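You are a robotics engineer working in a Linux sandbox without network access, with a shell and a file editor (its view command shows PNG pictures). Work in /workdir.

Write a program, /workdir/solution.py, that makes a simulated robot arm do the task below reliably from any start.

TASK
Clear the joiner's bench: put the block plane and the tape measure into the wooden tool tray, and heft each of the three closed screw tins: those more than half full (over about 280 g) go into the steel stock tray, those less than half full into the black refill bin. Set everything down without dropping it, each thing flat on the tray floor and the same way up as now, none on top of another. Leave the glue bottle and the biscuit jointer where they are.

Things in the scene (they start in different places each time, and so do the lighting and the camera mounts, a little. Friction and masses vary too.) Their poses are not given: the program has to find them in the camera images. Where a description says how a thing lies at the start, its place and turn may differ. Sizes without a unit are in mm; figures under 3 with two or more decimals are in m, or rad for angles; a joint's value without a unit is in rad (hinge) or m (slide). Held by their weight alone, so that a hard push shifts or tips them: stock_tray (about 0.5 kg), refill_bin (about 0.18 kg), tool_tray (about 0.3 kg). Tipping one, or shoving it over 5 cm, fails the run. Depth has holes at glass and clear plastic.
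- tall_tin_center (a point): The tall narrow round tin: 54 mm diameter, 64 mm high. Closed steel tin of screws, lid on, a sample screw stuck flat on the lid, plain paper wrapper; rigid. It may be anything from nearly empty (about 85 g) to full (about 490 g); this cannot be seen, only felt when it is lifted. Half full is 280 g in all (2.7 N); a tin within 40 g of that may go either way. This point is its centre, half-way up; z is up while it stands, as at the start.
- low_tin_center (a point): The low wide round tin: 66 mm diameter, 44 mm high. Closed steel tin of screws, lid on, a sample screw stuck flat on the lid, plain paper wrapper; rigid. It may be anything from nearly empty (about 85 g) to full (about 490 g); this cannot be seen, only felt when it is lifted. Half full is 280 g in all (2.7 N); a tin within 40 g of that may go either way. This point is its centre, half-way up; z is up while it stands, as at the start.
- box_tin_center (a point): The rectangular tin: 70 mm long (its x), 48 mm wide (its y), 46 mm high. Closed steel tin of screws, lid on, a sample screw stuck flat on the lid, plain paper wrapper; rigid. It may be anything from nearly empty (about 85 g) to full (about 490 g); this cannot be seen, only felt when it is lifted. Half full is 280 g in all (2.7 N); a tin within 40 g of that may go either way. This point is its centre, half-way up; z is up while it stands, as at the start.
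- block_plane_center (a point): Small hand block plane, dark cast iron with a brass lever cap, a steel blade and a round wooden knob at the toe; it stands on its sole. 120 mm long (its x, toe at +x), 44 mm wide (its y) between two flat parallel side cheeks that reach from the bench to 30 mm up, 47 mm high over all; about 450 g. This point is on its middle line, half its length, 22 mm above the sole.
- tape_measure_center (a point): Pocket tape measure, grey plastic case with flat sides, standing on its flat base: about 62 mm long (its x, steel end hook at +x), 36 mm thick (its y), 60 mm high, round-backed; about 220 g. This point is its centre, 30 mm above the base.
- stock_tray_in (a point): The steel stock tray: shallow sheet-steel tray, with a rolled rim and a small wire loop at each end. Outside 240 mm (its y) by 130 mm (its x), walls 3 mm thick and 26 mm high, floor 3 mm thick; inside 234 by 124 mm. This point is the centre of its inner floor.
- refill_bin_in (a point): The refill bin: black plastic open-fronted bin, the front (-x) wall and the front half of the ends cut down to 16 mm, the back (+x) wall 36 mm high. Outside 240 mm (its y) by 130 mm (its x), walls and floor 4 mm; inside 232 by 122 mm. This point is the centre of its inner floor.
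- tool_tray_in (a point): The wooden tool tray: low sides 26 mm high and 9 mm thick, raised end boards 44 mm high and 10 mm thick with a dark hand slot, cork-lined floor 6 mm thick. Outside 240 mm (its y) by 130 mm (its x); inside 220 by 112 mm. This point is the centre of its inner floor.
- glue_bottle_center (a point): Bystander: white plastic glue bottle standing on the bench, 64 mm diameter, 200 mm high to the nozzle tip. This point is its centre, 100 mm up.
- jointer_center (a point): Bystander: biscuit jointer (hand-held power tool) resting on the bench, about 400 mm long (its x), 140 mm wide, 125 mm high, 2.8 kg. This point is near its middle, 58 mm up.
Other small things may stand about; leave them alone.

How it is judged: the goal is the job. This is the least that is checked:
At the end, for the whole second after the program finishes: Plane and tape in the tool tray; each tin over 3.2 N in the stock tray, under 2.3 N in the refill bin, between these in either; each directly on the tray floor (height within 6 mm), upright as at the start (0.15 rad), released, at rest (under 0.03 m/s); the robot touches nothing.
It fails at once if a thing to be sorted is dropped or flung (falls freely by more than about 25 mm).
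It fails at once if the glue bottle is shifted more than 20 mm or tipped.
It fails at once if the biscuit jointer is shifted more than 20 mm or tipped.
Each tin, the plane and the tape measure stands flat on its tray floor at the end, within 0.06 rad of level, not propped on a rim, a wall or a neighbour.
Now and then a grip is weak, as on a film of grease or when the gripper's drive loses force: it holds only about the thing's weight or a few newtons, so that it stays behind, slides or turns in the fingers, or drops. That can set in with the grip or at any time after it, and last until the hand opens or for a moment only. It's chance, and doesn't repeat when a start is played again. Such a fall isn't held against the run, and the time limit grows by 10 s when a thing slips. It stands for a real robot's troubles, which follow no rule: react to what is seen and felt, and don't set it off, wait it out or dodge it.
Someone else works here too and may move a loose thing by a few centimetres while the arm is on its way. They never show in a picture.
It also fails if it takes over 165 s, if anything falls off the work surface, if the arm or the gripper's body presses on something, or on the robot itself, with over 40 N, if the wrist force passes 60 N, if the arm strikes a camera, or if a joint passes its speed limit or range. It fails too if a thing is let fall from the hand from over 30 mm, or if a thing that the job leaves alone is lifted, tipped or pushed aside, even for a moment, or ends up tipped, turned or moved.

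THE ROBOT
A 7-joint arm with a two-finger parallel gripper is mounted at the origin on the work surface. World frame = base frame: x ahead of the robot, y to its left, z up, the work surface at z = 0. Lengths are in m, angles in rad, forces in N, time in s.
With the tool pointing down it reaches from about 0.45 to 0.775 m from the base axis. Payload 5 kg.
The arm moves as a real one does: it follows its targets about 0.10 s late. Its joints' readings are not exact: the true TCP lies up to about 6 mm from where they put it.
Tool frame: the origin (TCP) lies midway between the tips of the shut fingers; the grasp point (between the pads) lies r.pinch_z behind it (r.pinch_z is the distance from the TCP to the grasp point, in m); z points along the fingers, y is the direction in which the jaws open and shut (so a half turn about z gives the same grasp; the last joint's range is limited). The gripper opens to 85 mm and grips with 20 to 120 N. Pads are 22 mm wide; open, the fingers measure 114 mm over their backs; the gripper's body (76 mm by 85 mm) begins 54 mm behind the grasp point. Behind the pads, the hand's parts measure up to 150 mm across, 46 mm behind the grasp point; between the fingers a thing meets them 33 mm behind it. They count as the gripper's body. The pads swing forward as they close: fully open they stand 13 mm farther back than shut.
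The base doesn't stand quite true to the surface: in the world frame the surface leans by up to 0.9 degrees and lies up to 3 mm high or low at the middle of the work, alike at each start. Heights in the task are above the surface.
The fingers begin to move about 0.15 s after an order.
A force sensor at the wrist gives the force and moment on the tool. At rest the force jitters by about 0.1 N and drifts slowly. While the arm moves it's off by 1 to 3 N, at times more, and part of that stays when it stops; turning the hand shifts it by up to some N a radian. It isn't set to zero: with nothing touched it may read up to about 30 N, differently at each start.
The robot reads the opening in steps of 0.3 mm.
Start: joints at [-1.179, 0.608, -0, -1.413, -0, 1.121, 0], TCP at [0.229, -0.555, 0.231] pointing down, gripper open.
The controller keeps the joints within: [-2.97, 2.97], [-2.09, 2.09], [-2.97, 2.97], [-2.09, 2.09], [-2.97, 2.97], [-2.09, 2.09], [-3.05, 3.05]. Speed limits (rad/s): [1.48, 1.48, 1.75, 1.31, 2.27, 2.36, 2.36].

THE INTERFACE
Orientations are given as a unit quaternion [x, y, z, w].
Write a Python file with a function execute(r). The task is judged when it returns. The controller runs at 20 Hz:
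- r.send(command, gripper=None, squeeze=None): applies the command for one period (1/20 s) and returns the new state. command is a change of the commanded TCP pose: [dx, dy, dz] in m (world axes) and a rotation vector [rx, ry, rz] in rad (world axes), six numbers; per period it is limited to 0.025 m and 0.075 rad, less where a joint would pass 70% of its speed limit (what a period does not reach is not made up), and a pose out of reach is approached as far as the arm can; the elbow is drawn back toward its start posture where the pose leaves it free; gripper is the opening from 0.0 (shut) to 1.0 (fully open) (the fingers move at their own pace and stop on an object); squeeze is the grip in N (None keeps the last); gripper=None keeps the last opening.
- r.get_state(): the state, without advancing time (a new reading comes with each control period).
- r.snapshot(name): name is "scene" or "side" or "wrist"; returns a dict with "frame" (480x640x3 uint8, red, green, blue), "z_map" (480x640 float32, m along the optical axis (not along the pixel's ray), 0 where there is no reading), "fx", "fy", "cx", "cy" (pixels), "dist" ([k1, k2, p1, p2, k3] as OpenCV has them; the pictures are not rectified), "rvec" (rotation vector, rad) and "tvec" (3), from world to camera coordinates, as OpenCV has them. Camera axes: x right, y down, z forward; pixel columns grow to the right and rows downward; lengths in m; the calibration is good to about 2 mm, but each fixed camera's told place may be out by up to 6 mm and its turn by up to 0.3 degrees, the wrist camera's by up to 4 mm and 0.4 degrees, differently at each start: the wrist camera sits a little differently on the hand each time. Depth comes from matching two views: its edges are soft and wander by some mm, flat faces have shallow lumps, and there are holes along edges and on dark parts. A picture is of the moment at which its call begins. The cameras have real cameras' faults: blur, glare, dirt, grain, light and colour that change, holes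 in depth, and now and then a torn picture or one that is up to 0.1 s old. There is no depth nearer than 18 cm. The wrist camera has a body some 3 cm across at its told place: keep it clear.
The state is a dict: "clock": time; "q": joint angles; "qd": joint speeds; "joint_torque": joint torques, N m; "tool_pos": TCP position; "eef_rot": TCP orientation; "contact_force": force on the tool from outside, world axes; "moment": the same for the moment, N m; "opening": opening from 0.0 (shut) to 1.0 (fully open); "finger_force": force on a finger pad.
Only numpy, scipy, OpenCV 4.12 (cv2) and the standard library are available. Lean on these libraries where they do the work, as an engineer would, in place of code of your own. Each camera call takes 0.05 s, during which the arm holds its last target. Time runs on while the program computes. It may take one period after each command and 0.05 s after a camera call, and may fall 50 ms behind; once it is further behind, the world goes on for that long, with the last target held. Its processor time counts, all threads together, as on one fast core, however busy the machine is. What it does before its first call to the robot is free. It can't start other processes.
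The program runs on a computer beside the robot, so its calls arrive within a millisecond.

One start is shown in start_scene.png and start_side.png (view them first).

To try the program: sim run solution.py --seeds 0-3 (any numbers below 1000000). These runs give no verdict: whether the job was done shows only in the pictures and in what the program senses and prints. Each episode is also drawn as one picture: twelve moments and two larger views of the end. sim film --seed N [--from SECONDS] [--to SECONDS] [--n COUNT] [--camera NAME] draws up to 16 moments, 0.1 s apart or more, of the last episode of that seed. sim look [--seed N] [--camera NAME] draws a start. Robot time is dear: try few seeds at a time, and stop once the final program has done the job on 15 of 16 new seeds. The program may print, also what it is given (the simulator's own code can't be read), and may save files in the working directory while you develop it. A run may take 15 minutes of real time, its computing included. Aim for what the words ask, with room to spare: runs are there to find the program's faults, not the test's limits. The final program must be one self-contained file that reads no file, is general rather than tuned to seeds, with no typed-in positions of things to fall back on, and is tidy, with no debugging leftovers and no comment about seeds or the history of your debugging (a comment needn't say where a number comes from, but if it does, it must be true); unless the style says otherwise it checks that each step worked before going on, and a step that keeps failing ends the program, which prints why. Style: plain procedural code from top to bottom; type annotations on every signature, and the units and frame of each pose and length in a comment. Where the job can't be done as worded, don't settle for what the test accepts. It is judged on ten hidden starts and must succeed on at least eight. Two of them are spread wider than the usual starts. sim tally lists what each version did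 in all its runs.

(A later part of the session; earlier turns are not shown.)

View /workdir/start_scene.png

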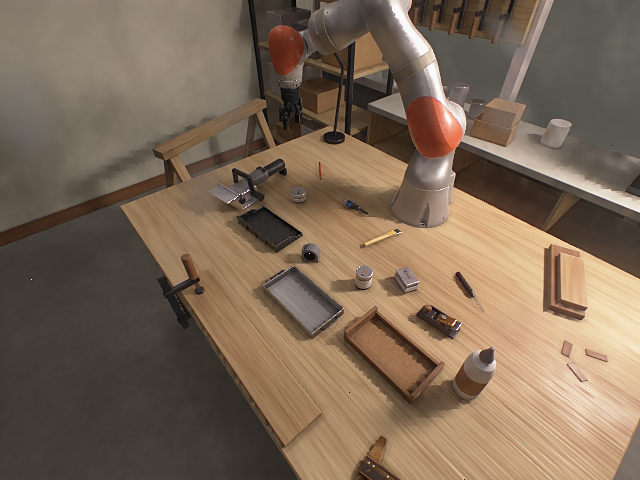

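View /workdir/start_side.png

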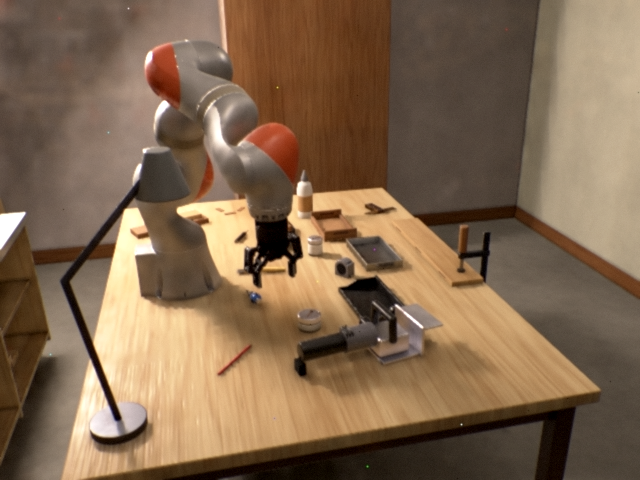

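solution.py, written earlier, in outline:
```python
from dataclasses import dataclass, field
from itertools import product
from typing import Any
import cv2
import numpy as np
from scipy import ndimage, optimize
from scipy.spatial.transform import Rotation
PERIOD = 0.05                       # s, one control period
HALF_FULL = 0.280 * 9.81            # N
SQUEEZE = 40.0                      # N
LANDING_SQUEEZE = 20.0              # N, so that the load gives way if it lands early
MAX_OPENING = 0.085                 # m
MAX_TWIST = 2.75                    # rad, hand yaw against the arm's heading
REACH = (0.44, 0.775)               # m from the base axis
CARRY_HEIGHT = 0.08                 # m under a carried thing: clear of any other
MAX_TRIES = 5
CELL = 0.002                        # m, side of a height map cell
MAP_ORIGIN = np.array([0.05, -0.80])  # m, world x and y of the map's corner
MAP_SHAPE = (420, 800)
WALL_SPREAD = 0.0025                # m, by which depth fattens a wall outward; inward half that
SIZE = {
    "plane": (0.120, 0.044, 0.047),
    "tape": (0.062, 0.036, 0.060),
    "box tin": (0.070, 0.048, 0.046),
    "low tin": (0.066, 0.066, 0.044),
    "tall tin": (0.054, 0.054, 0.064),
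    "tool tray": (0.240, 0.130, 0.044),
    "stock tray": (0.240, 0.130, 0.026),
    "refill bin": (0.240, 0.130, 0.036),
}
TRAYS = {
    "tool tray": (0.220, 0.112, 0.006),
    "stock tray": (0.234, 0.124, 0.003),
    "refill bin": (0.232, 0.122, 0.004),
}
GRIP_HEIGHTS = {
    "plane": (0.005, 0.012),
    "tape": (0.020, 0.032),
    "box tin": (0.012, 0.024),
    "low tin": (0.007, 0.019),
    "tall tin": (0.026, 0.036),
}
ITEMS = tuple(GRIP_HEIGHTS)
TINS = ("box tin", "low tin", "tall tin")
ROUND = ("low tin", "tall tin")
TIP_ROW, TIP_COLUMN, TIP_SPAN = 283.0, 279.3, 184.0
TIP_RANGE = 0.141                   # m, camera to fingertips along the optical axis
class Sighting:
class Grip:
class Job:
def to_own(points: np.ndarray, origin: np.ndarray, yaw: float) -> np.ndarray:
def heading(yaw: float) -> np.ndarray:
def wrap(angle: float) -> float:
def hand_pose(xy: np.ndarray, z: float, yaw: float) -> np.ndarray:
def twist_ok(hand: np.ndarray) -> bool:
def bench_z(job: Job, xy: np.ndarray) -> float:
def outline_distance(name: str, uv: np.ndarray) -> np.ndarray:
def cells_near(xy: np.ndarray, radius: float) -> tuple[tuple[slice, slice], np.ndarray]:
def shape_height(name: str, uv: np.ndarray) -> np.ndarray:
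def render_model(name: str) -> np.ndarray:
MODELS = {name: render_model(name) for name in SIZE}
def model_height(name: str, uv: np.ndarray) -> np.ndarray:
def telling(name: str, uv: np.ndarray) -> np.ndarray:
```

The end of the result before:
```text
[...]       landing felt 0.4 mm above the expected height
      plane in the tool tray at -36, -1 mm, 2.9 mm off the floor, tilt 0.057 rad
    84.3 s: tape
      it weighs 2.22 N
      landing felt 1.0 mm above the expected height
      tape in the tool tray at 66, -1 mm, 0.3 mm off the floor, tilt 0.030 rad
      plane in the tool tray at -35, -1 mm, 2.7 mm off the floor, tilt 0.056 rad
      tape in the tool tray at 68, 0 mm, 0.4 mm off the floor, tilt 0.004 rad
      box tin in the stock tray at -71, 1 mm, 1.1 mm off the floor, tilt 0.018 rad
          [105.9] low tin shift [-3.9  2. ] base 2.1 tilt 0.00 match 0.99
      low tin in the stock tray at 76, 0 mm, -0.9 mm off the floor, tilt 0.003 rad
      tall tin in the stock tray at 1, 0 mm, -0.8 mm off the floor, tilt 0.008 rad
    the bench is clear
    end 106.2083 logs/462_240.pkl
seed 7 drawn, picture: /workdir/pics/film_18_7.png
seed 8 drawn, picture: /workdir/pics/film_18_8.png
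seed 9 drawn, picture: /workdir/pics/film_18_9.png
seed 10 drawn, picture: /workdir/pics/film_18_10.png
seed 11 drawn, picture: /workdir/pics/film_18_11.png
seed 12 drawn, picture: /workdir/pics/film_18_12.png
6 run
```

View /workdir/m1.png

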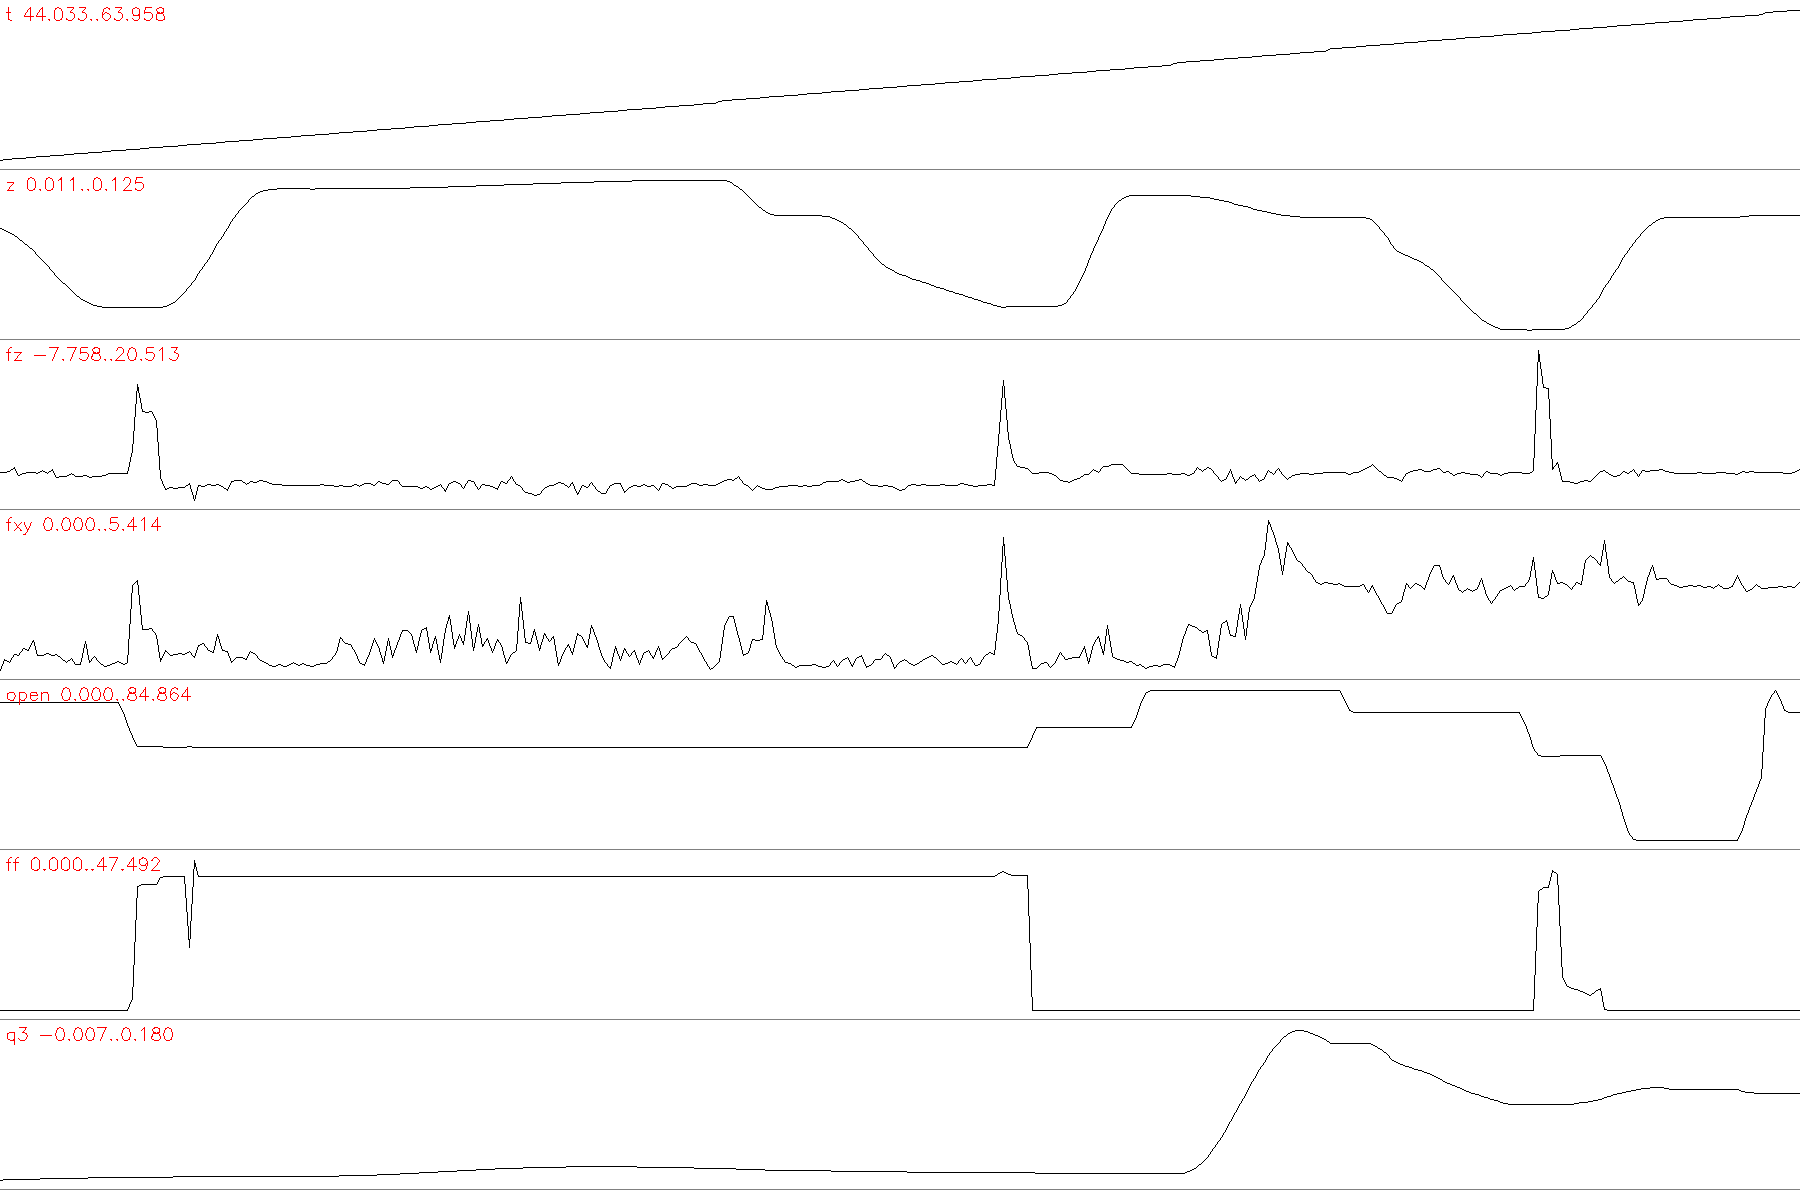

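```bash
cd /workdir; sed -e "s/410_151/406_338/" -e "s/for t,n in(.*/for t,n in [(t,'stock tray') for t in (-1,54.2,60.1,97.4,98.7,104.5,108.8,63.1)]:/" q.py > q2.py; python3 q2.py; python3 - <<'E'
import pickle,glob,numpy as np
for fn in sorted(glob.glob('logs/[0-9]*.pkl')):
    L=pickle.load(open(fn,'rb'));print(fn,[(round(f[4]*1000,1),round(f[6],2)) for f in L['fits'] if f[1]=='plane'],'minmatch',{n[:5]:round(min([f[6] for f in L['fits'] if f[1]==n],default=1),2) for n in('tape','box tin','low tin','tall tin')})
    S=L['states'];ff=np.array([s['finger_force'] for s in S]);t0=None
    for i in range(1,len(S)-1):
        if ff[i]>30 and t0 is None:t0=S[i]['clock']
        if t0 and ff[i]==0:t0=None
        if t0 and ff[i-1]>=33>ff[i]>0 and (ff[i+1]>0):print('   dip at',round(S[i]['clock'],1),'after',round(S[i]['clock']-t0,2),ff[i-1:i+8].round())
E
```

View /workdir/m.png

View /workdir/pics/film_18_9.png

```text
[ 0.00152425  0.00144335 -0.00076216]
[  1.9   3.2   4.6   6.    7.3   8.6  13.6  20.7  27.1  29.4  36.9  43.8
  46.2  54.3  60.1  63.2  64.1  65.2  71.3  79.   85.3  87.4  88.5  89.6
  97.4  98.7 105.8 108.8 110.8 112.6]
1.9 stock tray [-0.   0.1  0.1] 0.86
54.2833 stock tray [-1.9  4.7  2.8] 0.68
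60.1333 stock tray [-1.7  1.7  4.3] 0.65
97.4333 stock tray [-2.   5.3  5. ] 0.65
98.7167 stock tray [-6.2 46.8  1.2] 0.59
105.7667 stock tray [-1.8  2.3 -4.1] 0.74
108.85 stock tray [-3.2  0.7  0.1] 0.75
63.2 stock tray [ -0.8   2.  -14. ] 0.84
logs/313_379.pkl [(np.float64(1.5), 0.87), (np.float64(9.1), 0.88), (np.float64(8.6), 0.91)] minmatch {'tape': 1.0, 'box t': 0.92, 'low t': 0.96, 'tall ': 0.84}
   dip at 50.0 after 0.2 [44. 19. 10.  9.  8.  8.  7.  6.  5.]
logs/328_340.pkl [(np.float64(1.7), 0.87), (np.float64(1.6), 0.88), (np.float64(8.9), 0.88), (np.float64(8.6), 0.91)] minmatch {'tape': 1.0, 'box t': 0.86, 'low t': 0.97, 'tall ': 0.83}
   dip at 16.8 after 0.3 [41. 27. 23. 21. 19. 16. 13. 17.  0.]
logs/335_389.pkl [(np.float64(1.7), 0.88), (np.float64(8.5), 0.85), (np.float64(8.6), 0.86)] minmatch {'tape': 0.99, 'box t': 0.79, 'low t': 0.88, 'tall ': 0.87}
logs/338_349.pkl [(np.float64(1.6), 0.87), (np.float64(8.8), 0.88), (np.float64(8.5), 0.9)] minmatch {'tape': 0.99, 'box t': 0.92, 'low t': 0.98, 'tall ': 0.85}
logs/379_409.pkl [(np.float64(1.8), 0.87), (np.float64(8.7), 0.85), (np.float64(8.7), 0.9)] minmatch {'tape': 1.0, 'box t': 0.86, 'low t': 0.97, 'tall ': 0.83}
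logs/395_403.pkl [(np.float64(1.4), 0.88), (np.float64(8.6), 0.85), (np.float64(8.7), 0.89)] minmatch {'tape': 1.0, 'box t': 0.81, 'low t': 0.84, 'tall ': 0.9}
   dip at 46.0 after 0.55 [42. 20. 47. 42. 42. 42. 42. 42. 42.]
   dip at 61.2 after 0.25 [43. 10.  7.  7.  6.  6.  5.  5.  6.]
logs/406_338.pkl [(np.float64(1.8), 0.88), (np.float64(8.9), 0.86), (np.float64(8.5), 0.88)] minmatch {'tape': 0.99, 'box t': 0.81, 'low t': 0.97, 'tall ': 0.93}
   dip at 69.1 after 0.25 [42. 23.  8.  6.  6.  5.  5.  4.  4.]
logs/410_151.pkl [(np.float64(1.9), 0.87), (np.float64(9.1), 0.87), (np.float64(8.3), 0.88)] minmatch {'tape': 1.0, 'box t': 0.84, 'low t': 0.9, 'tall ': 0.84}
   dip at 24.2 after 8.3 [38. 32. 27. 28. 28. 27. 27. 27. 28.]
logs/462_240.pkl [(np.float64(1.8), 0.87), (np.float64(8.9), 0.89), (np.float64(8.7), 0.91)] minmatch {'tape': 0.99, 'box t': 0.82, 'low t': 0.96, 'tall ': 0.93}
logs/479_345.pkl [(np.float64(1.6), 0.88), (np.float64(8.5), 0.86), (np.float64(8.1), 0.87)] minmatch {'tape': 0.99, 'box t': 0.94, 'low t': 0.97, 'tall ': 0.88}
logs/484_319.pkl [(np.float64(1.8), 0.89), (np.float64(8.9), 0.88), (np.float64(8.4), 0.84)] minmatch {'tape': 0.99, 'box t': 0.9, 'low t': 0.98, 'tall ': 0.87}
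```

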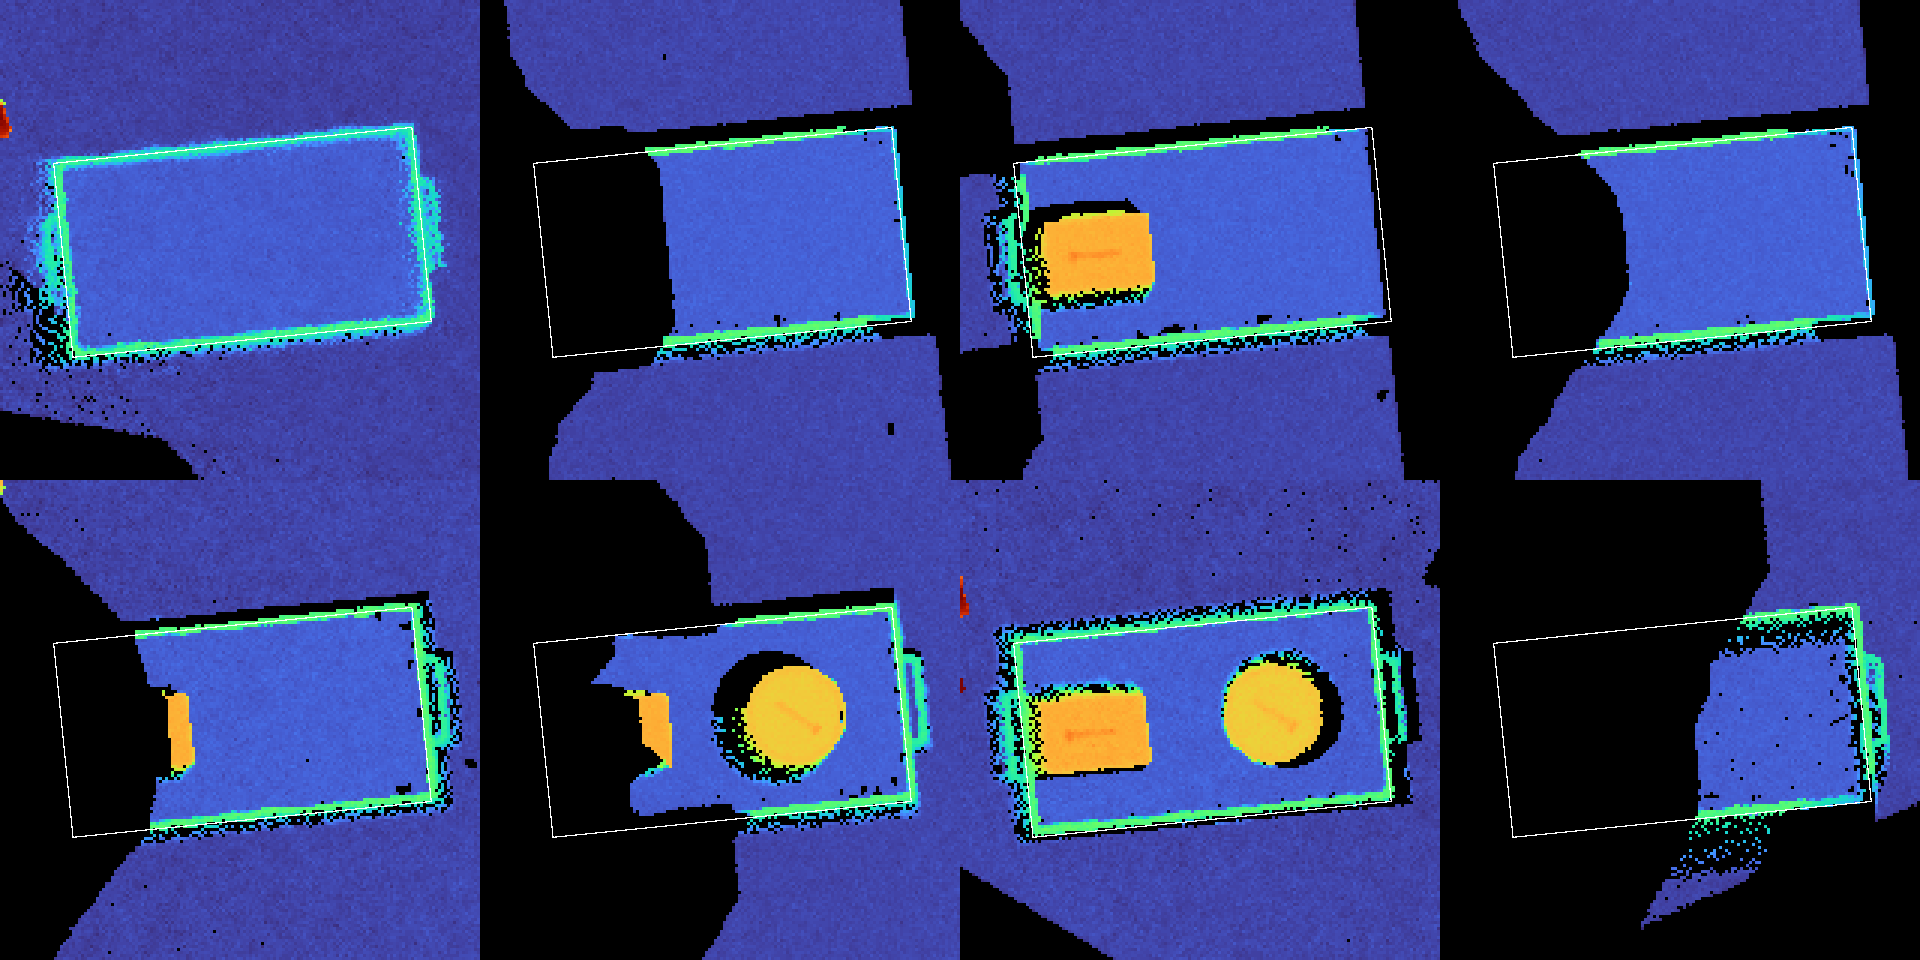

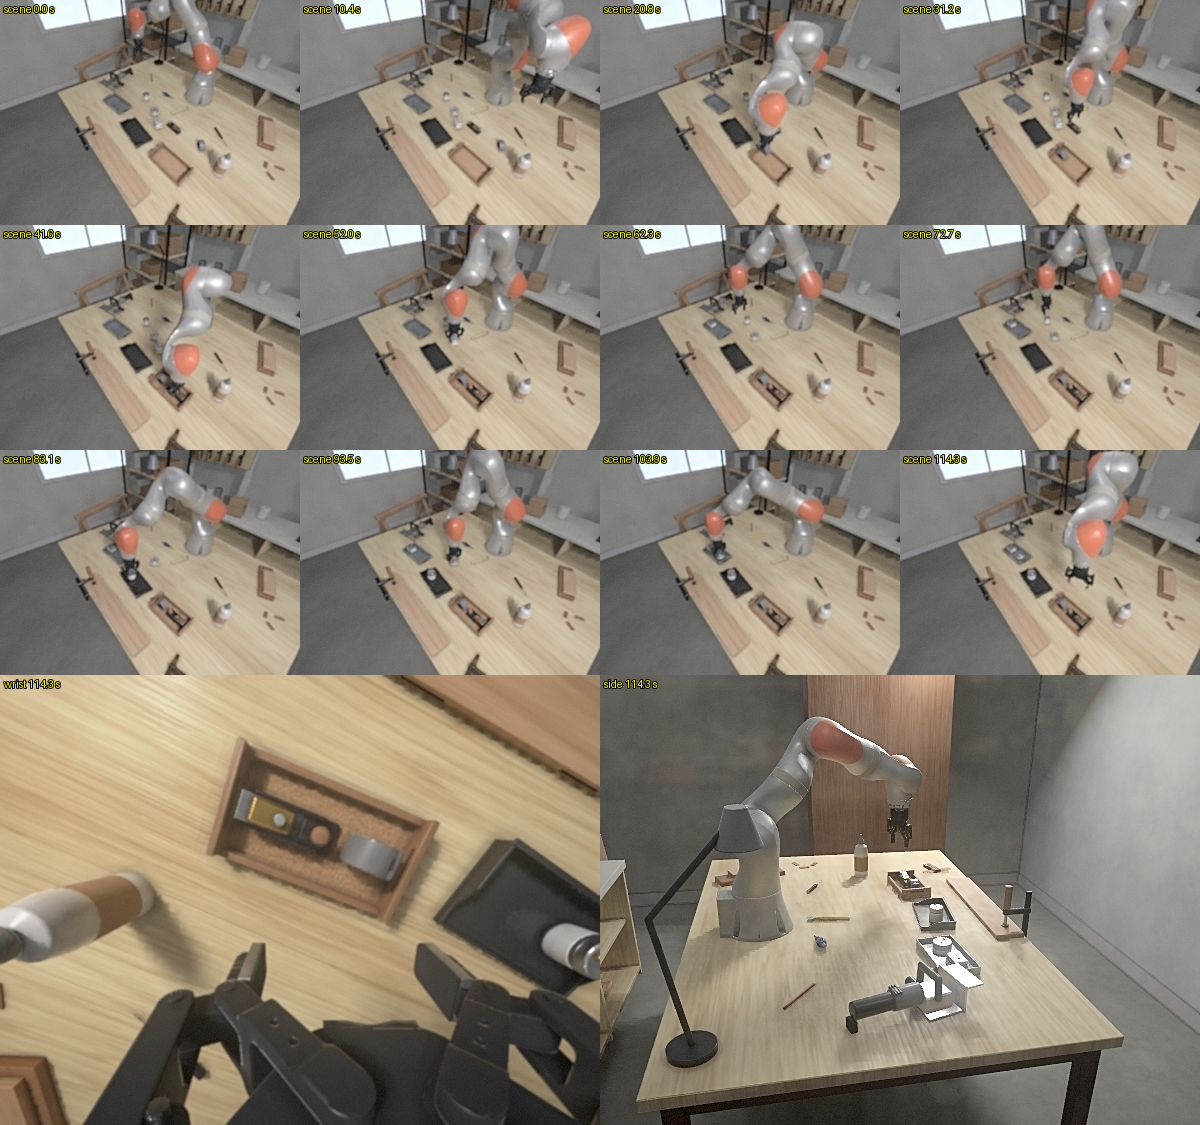

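```bash
cd /workdir; cat > pm.py <<'E'
import pickle,glob
from solution import *
np.set_printoptions(linewidth=250)
A=[];U=np.moveaxis(np.mgrid[-64:65:4,-24:25:4],0,-1)*.001;out=[]
for fn in sorted(glob.glob('logs/[0-9]*.pkl')):
    L=pickle.load(open(fn,'rb'));sh=L['shots']
    for t,d in sh:d['z_map']=d['z_map'].astype(np.float32)
    job=Job(None,np.zeros(4),find_mount_error([s[1] for s in sh[:6]]),np.zeros(3),None);fuse(job,[s[1] for s in sh[:2]])
    T=np.array([s[0] for s in sh])
    for f in [f for f in L['fits'] if f[1]=='plane']:
        H=fuse(job,[sh[abs(T-f[0]).argmin()][1]]);s=refine(H,'plane',f[3]);p=s.pose;b=.006*(f[4]>.005)
        out.append((round((s.base-b)*1000,1),round(s.tilt,3),round(s.match,2)))
        ij=((p[:2]+to_own(U,np.zeros(2),-p[2])-MAP_ORIGIN)/CELL).astype(int);A.append(H[ij[...,0],ij[...,1]]-b)
print(np.nan_to_num(np.nanmedian(A,0)*1000).round().astype(int).T);print((model_height('plane',U)*1000).round().astype(int).T[:7]);print(np.mean(out,0),np.max(out,0),np.min(out,0))
E
python3 pm.py 2>/dev/null
```

```text
[[ 1  2  1  5  7 17 19 16 18 17 14 19 16 20 17 14 13 14 14 14 14 15 12 14 15 14  2  2  2  1  1  0  1]
 [ 1  8 12 23 29 30 30 30 30 30 30 30 30 30 30 30 30 30 30 30 30 30 30 30 30 30 27  8  8  8  8  2  1]
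 [ 1 38 40 39 37 38 41 40 38 34 34 32 29 29 29 27 24 20 20 19 21 22 22 22 22 23 21 13  9  9  8  1  1]
 [ 1 40 41 39 39 44 45 44 42 41 40 38 37 35 34 32 31 20 18 17 21 21 21 22 22 29 30 21  9  8  8  2  1]
 [ 1 40 41 40 39 45 46 44 43 41 40 39 37 38 35 33 31 23 18 17 21 22 22 23 40 42 42 41 19  9  9  1  1]
 [ 2 40 41 40 39 45 46 44 43 42 40 39 40 41 40 35 31 24 18 17 21 22 22 36 43 43 44 43 40  9  9  1  1]
 [ 1 40 41 40 40 45 46 45 43 42 40 39 41 41 41 37 31 25 18 17 21 22 22 40 43 44 44 43 40  9  8  1  1]
 [ 3 39 41 40 39 45 46 44 43 41 40 39 40 40 40 33 31 24 18 17 21 22 22 38 43 44 44 43 39  9  9  1  1]
 [ 1 40 41 39 39 45 46 44 43 41 40 38 37 36 34 33 31 26 17 17 21 22 22 22 40 42 42 40 28  9  8  2  1]
 [ 1 41 41 39 39 44 45 43 42 40 39 38 37 35 33 32 30 20 18 17 21 22 22 22 22 28 28 17  9  9  8  2  1]
 [ 1 31 34 33 35 34 32 33 32 31 31 29 29 28 26 27 28 23 25 26 27 25 23 24 23 27 21 12  9  9  8  2  1]
 [ 1  6 13 18 29 30 30 30 30 30 30 30 30 30 30 30 30 30 30 30 30 30 30 30 30 30 27  9  9  8  7  1  1]
 [ 1  1  3  3  9  9 10 12 12 13 11 13 10 12 12 11 11 10 10 11 14 13 14 11  9  8  3  2  1  1  1  1  1]]
[[ 0  1  3  4  5  5  5  5  5  5  5  5  5  5  5  5  5  5  5  5  5  5  5  5  5  4  2  2  1  1  1  1  0]
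 [ 0  7 15 19 24 26 26 26 26 26 26 26 26 25 25 25 25 25 25 25 25 24 24 24 24 20 12  8  7  7  7  3  0]
 [ 1 17 30 33 35 37 37 37 37 36 35 35 34 33 32 27 23 22 22 22 22 23 23 23 23 19 12  8  8  8  8  3  0]
 [ 1 24 39 40 41 42 43 43 42 41 40 39 38 37 35 27 20 19 19 20 20 20 20 21 22 22 18 12  8  8  8  3  0]
 [ 1 24 39 40 41 42 43 43 42 41 40 39 38 37 35 27 20 19 19 20 20 20 20 22 33 41 41 36 17  8  8  3  0]
 [ 1 24 39 40 41 42 43 43 42 41 40 39 38 37 35 27 20 19 19 20 20 20 20 27 42 43 43 43 33 10  8  3  0]
 [ 1 24 39 40 41 42 43 43 42 41 40 39 38 37 35 27 20 19 19 20 20 20 21 30 43 43 43 43 36 10  8  3  0]]
[2.19117647 0.03555882 0.88176471] [3.2   0.069 0.9  ] [1.4  0.01 0.83]
```

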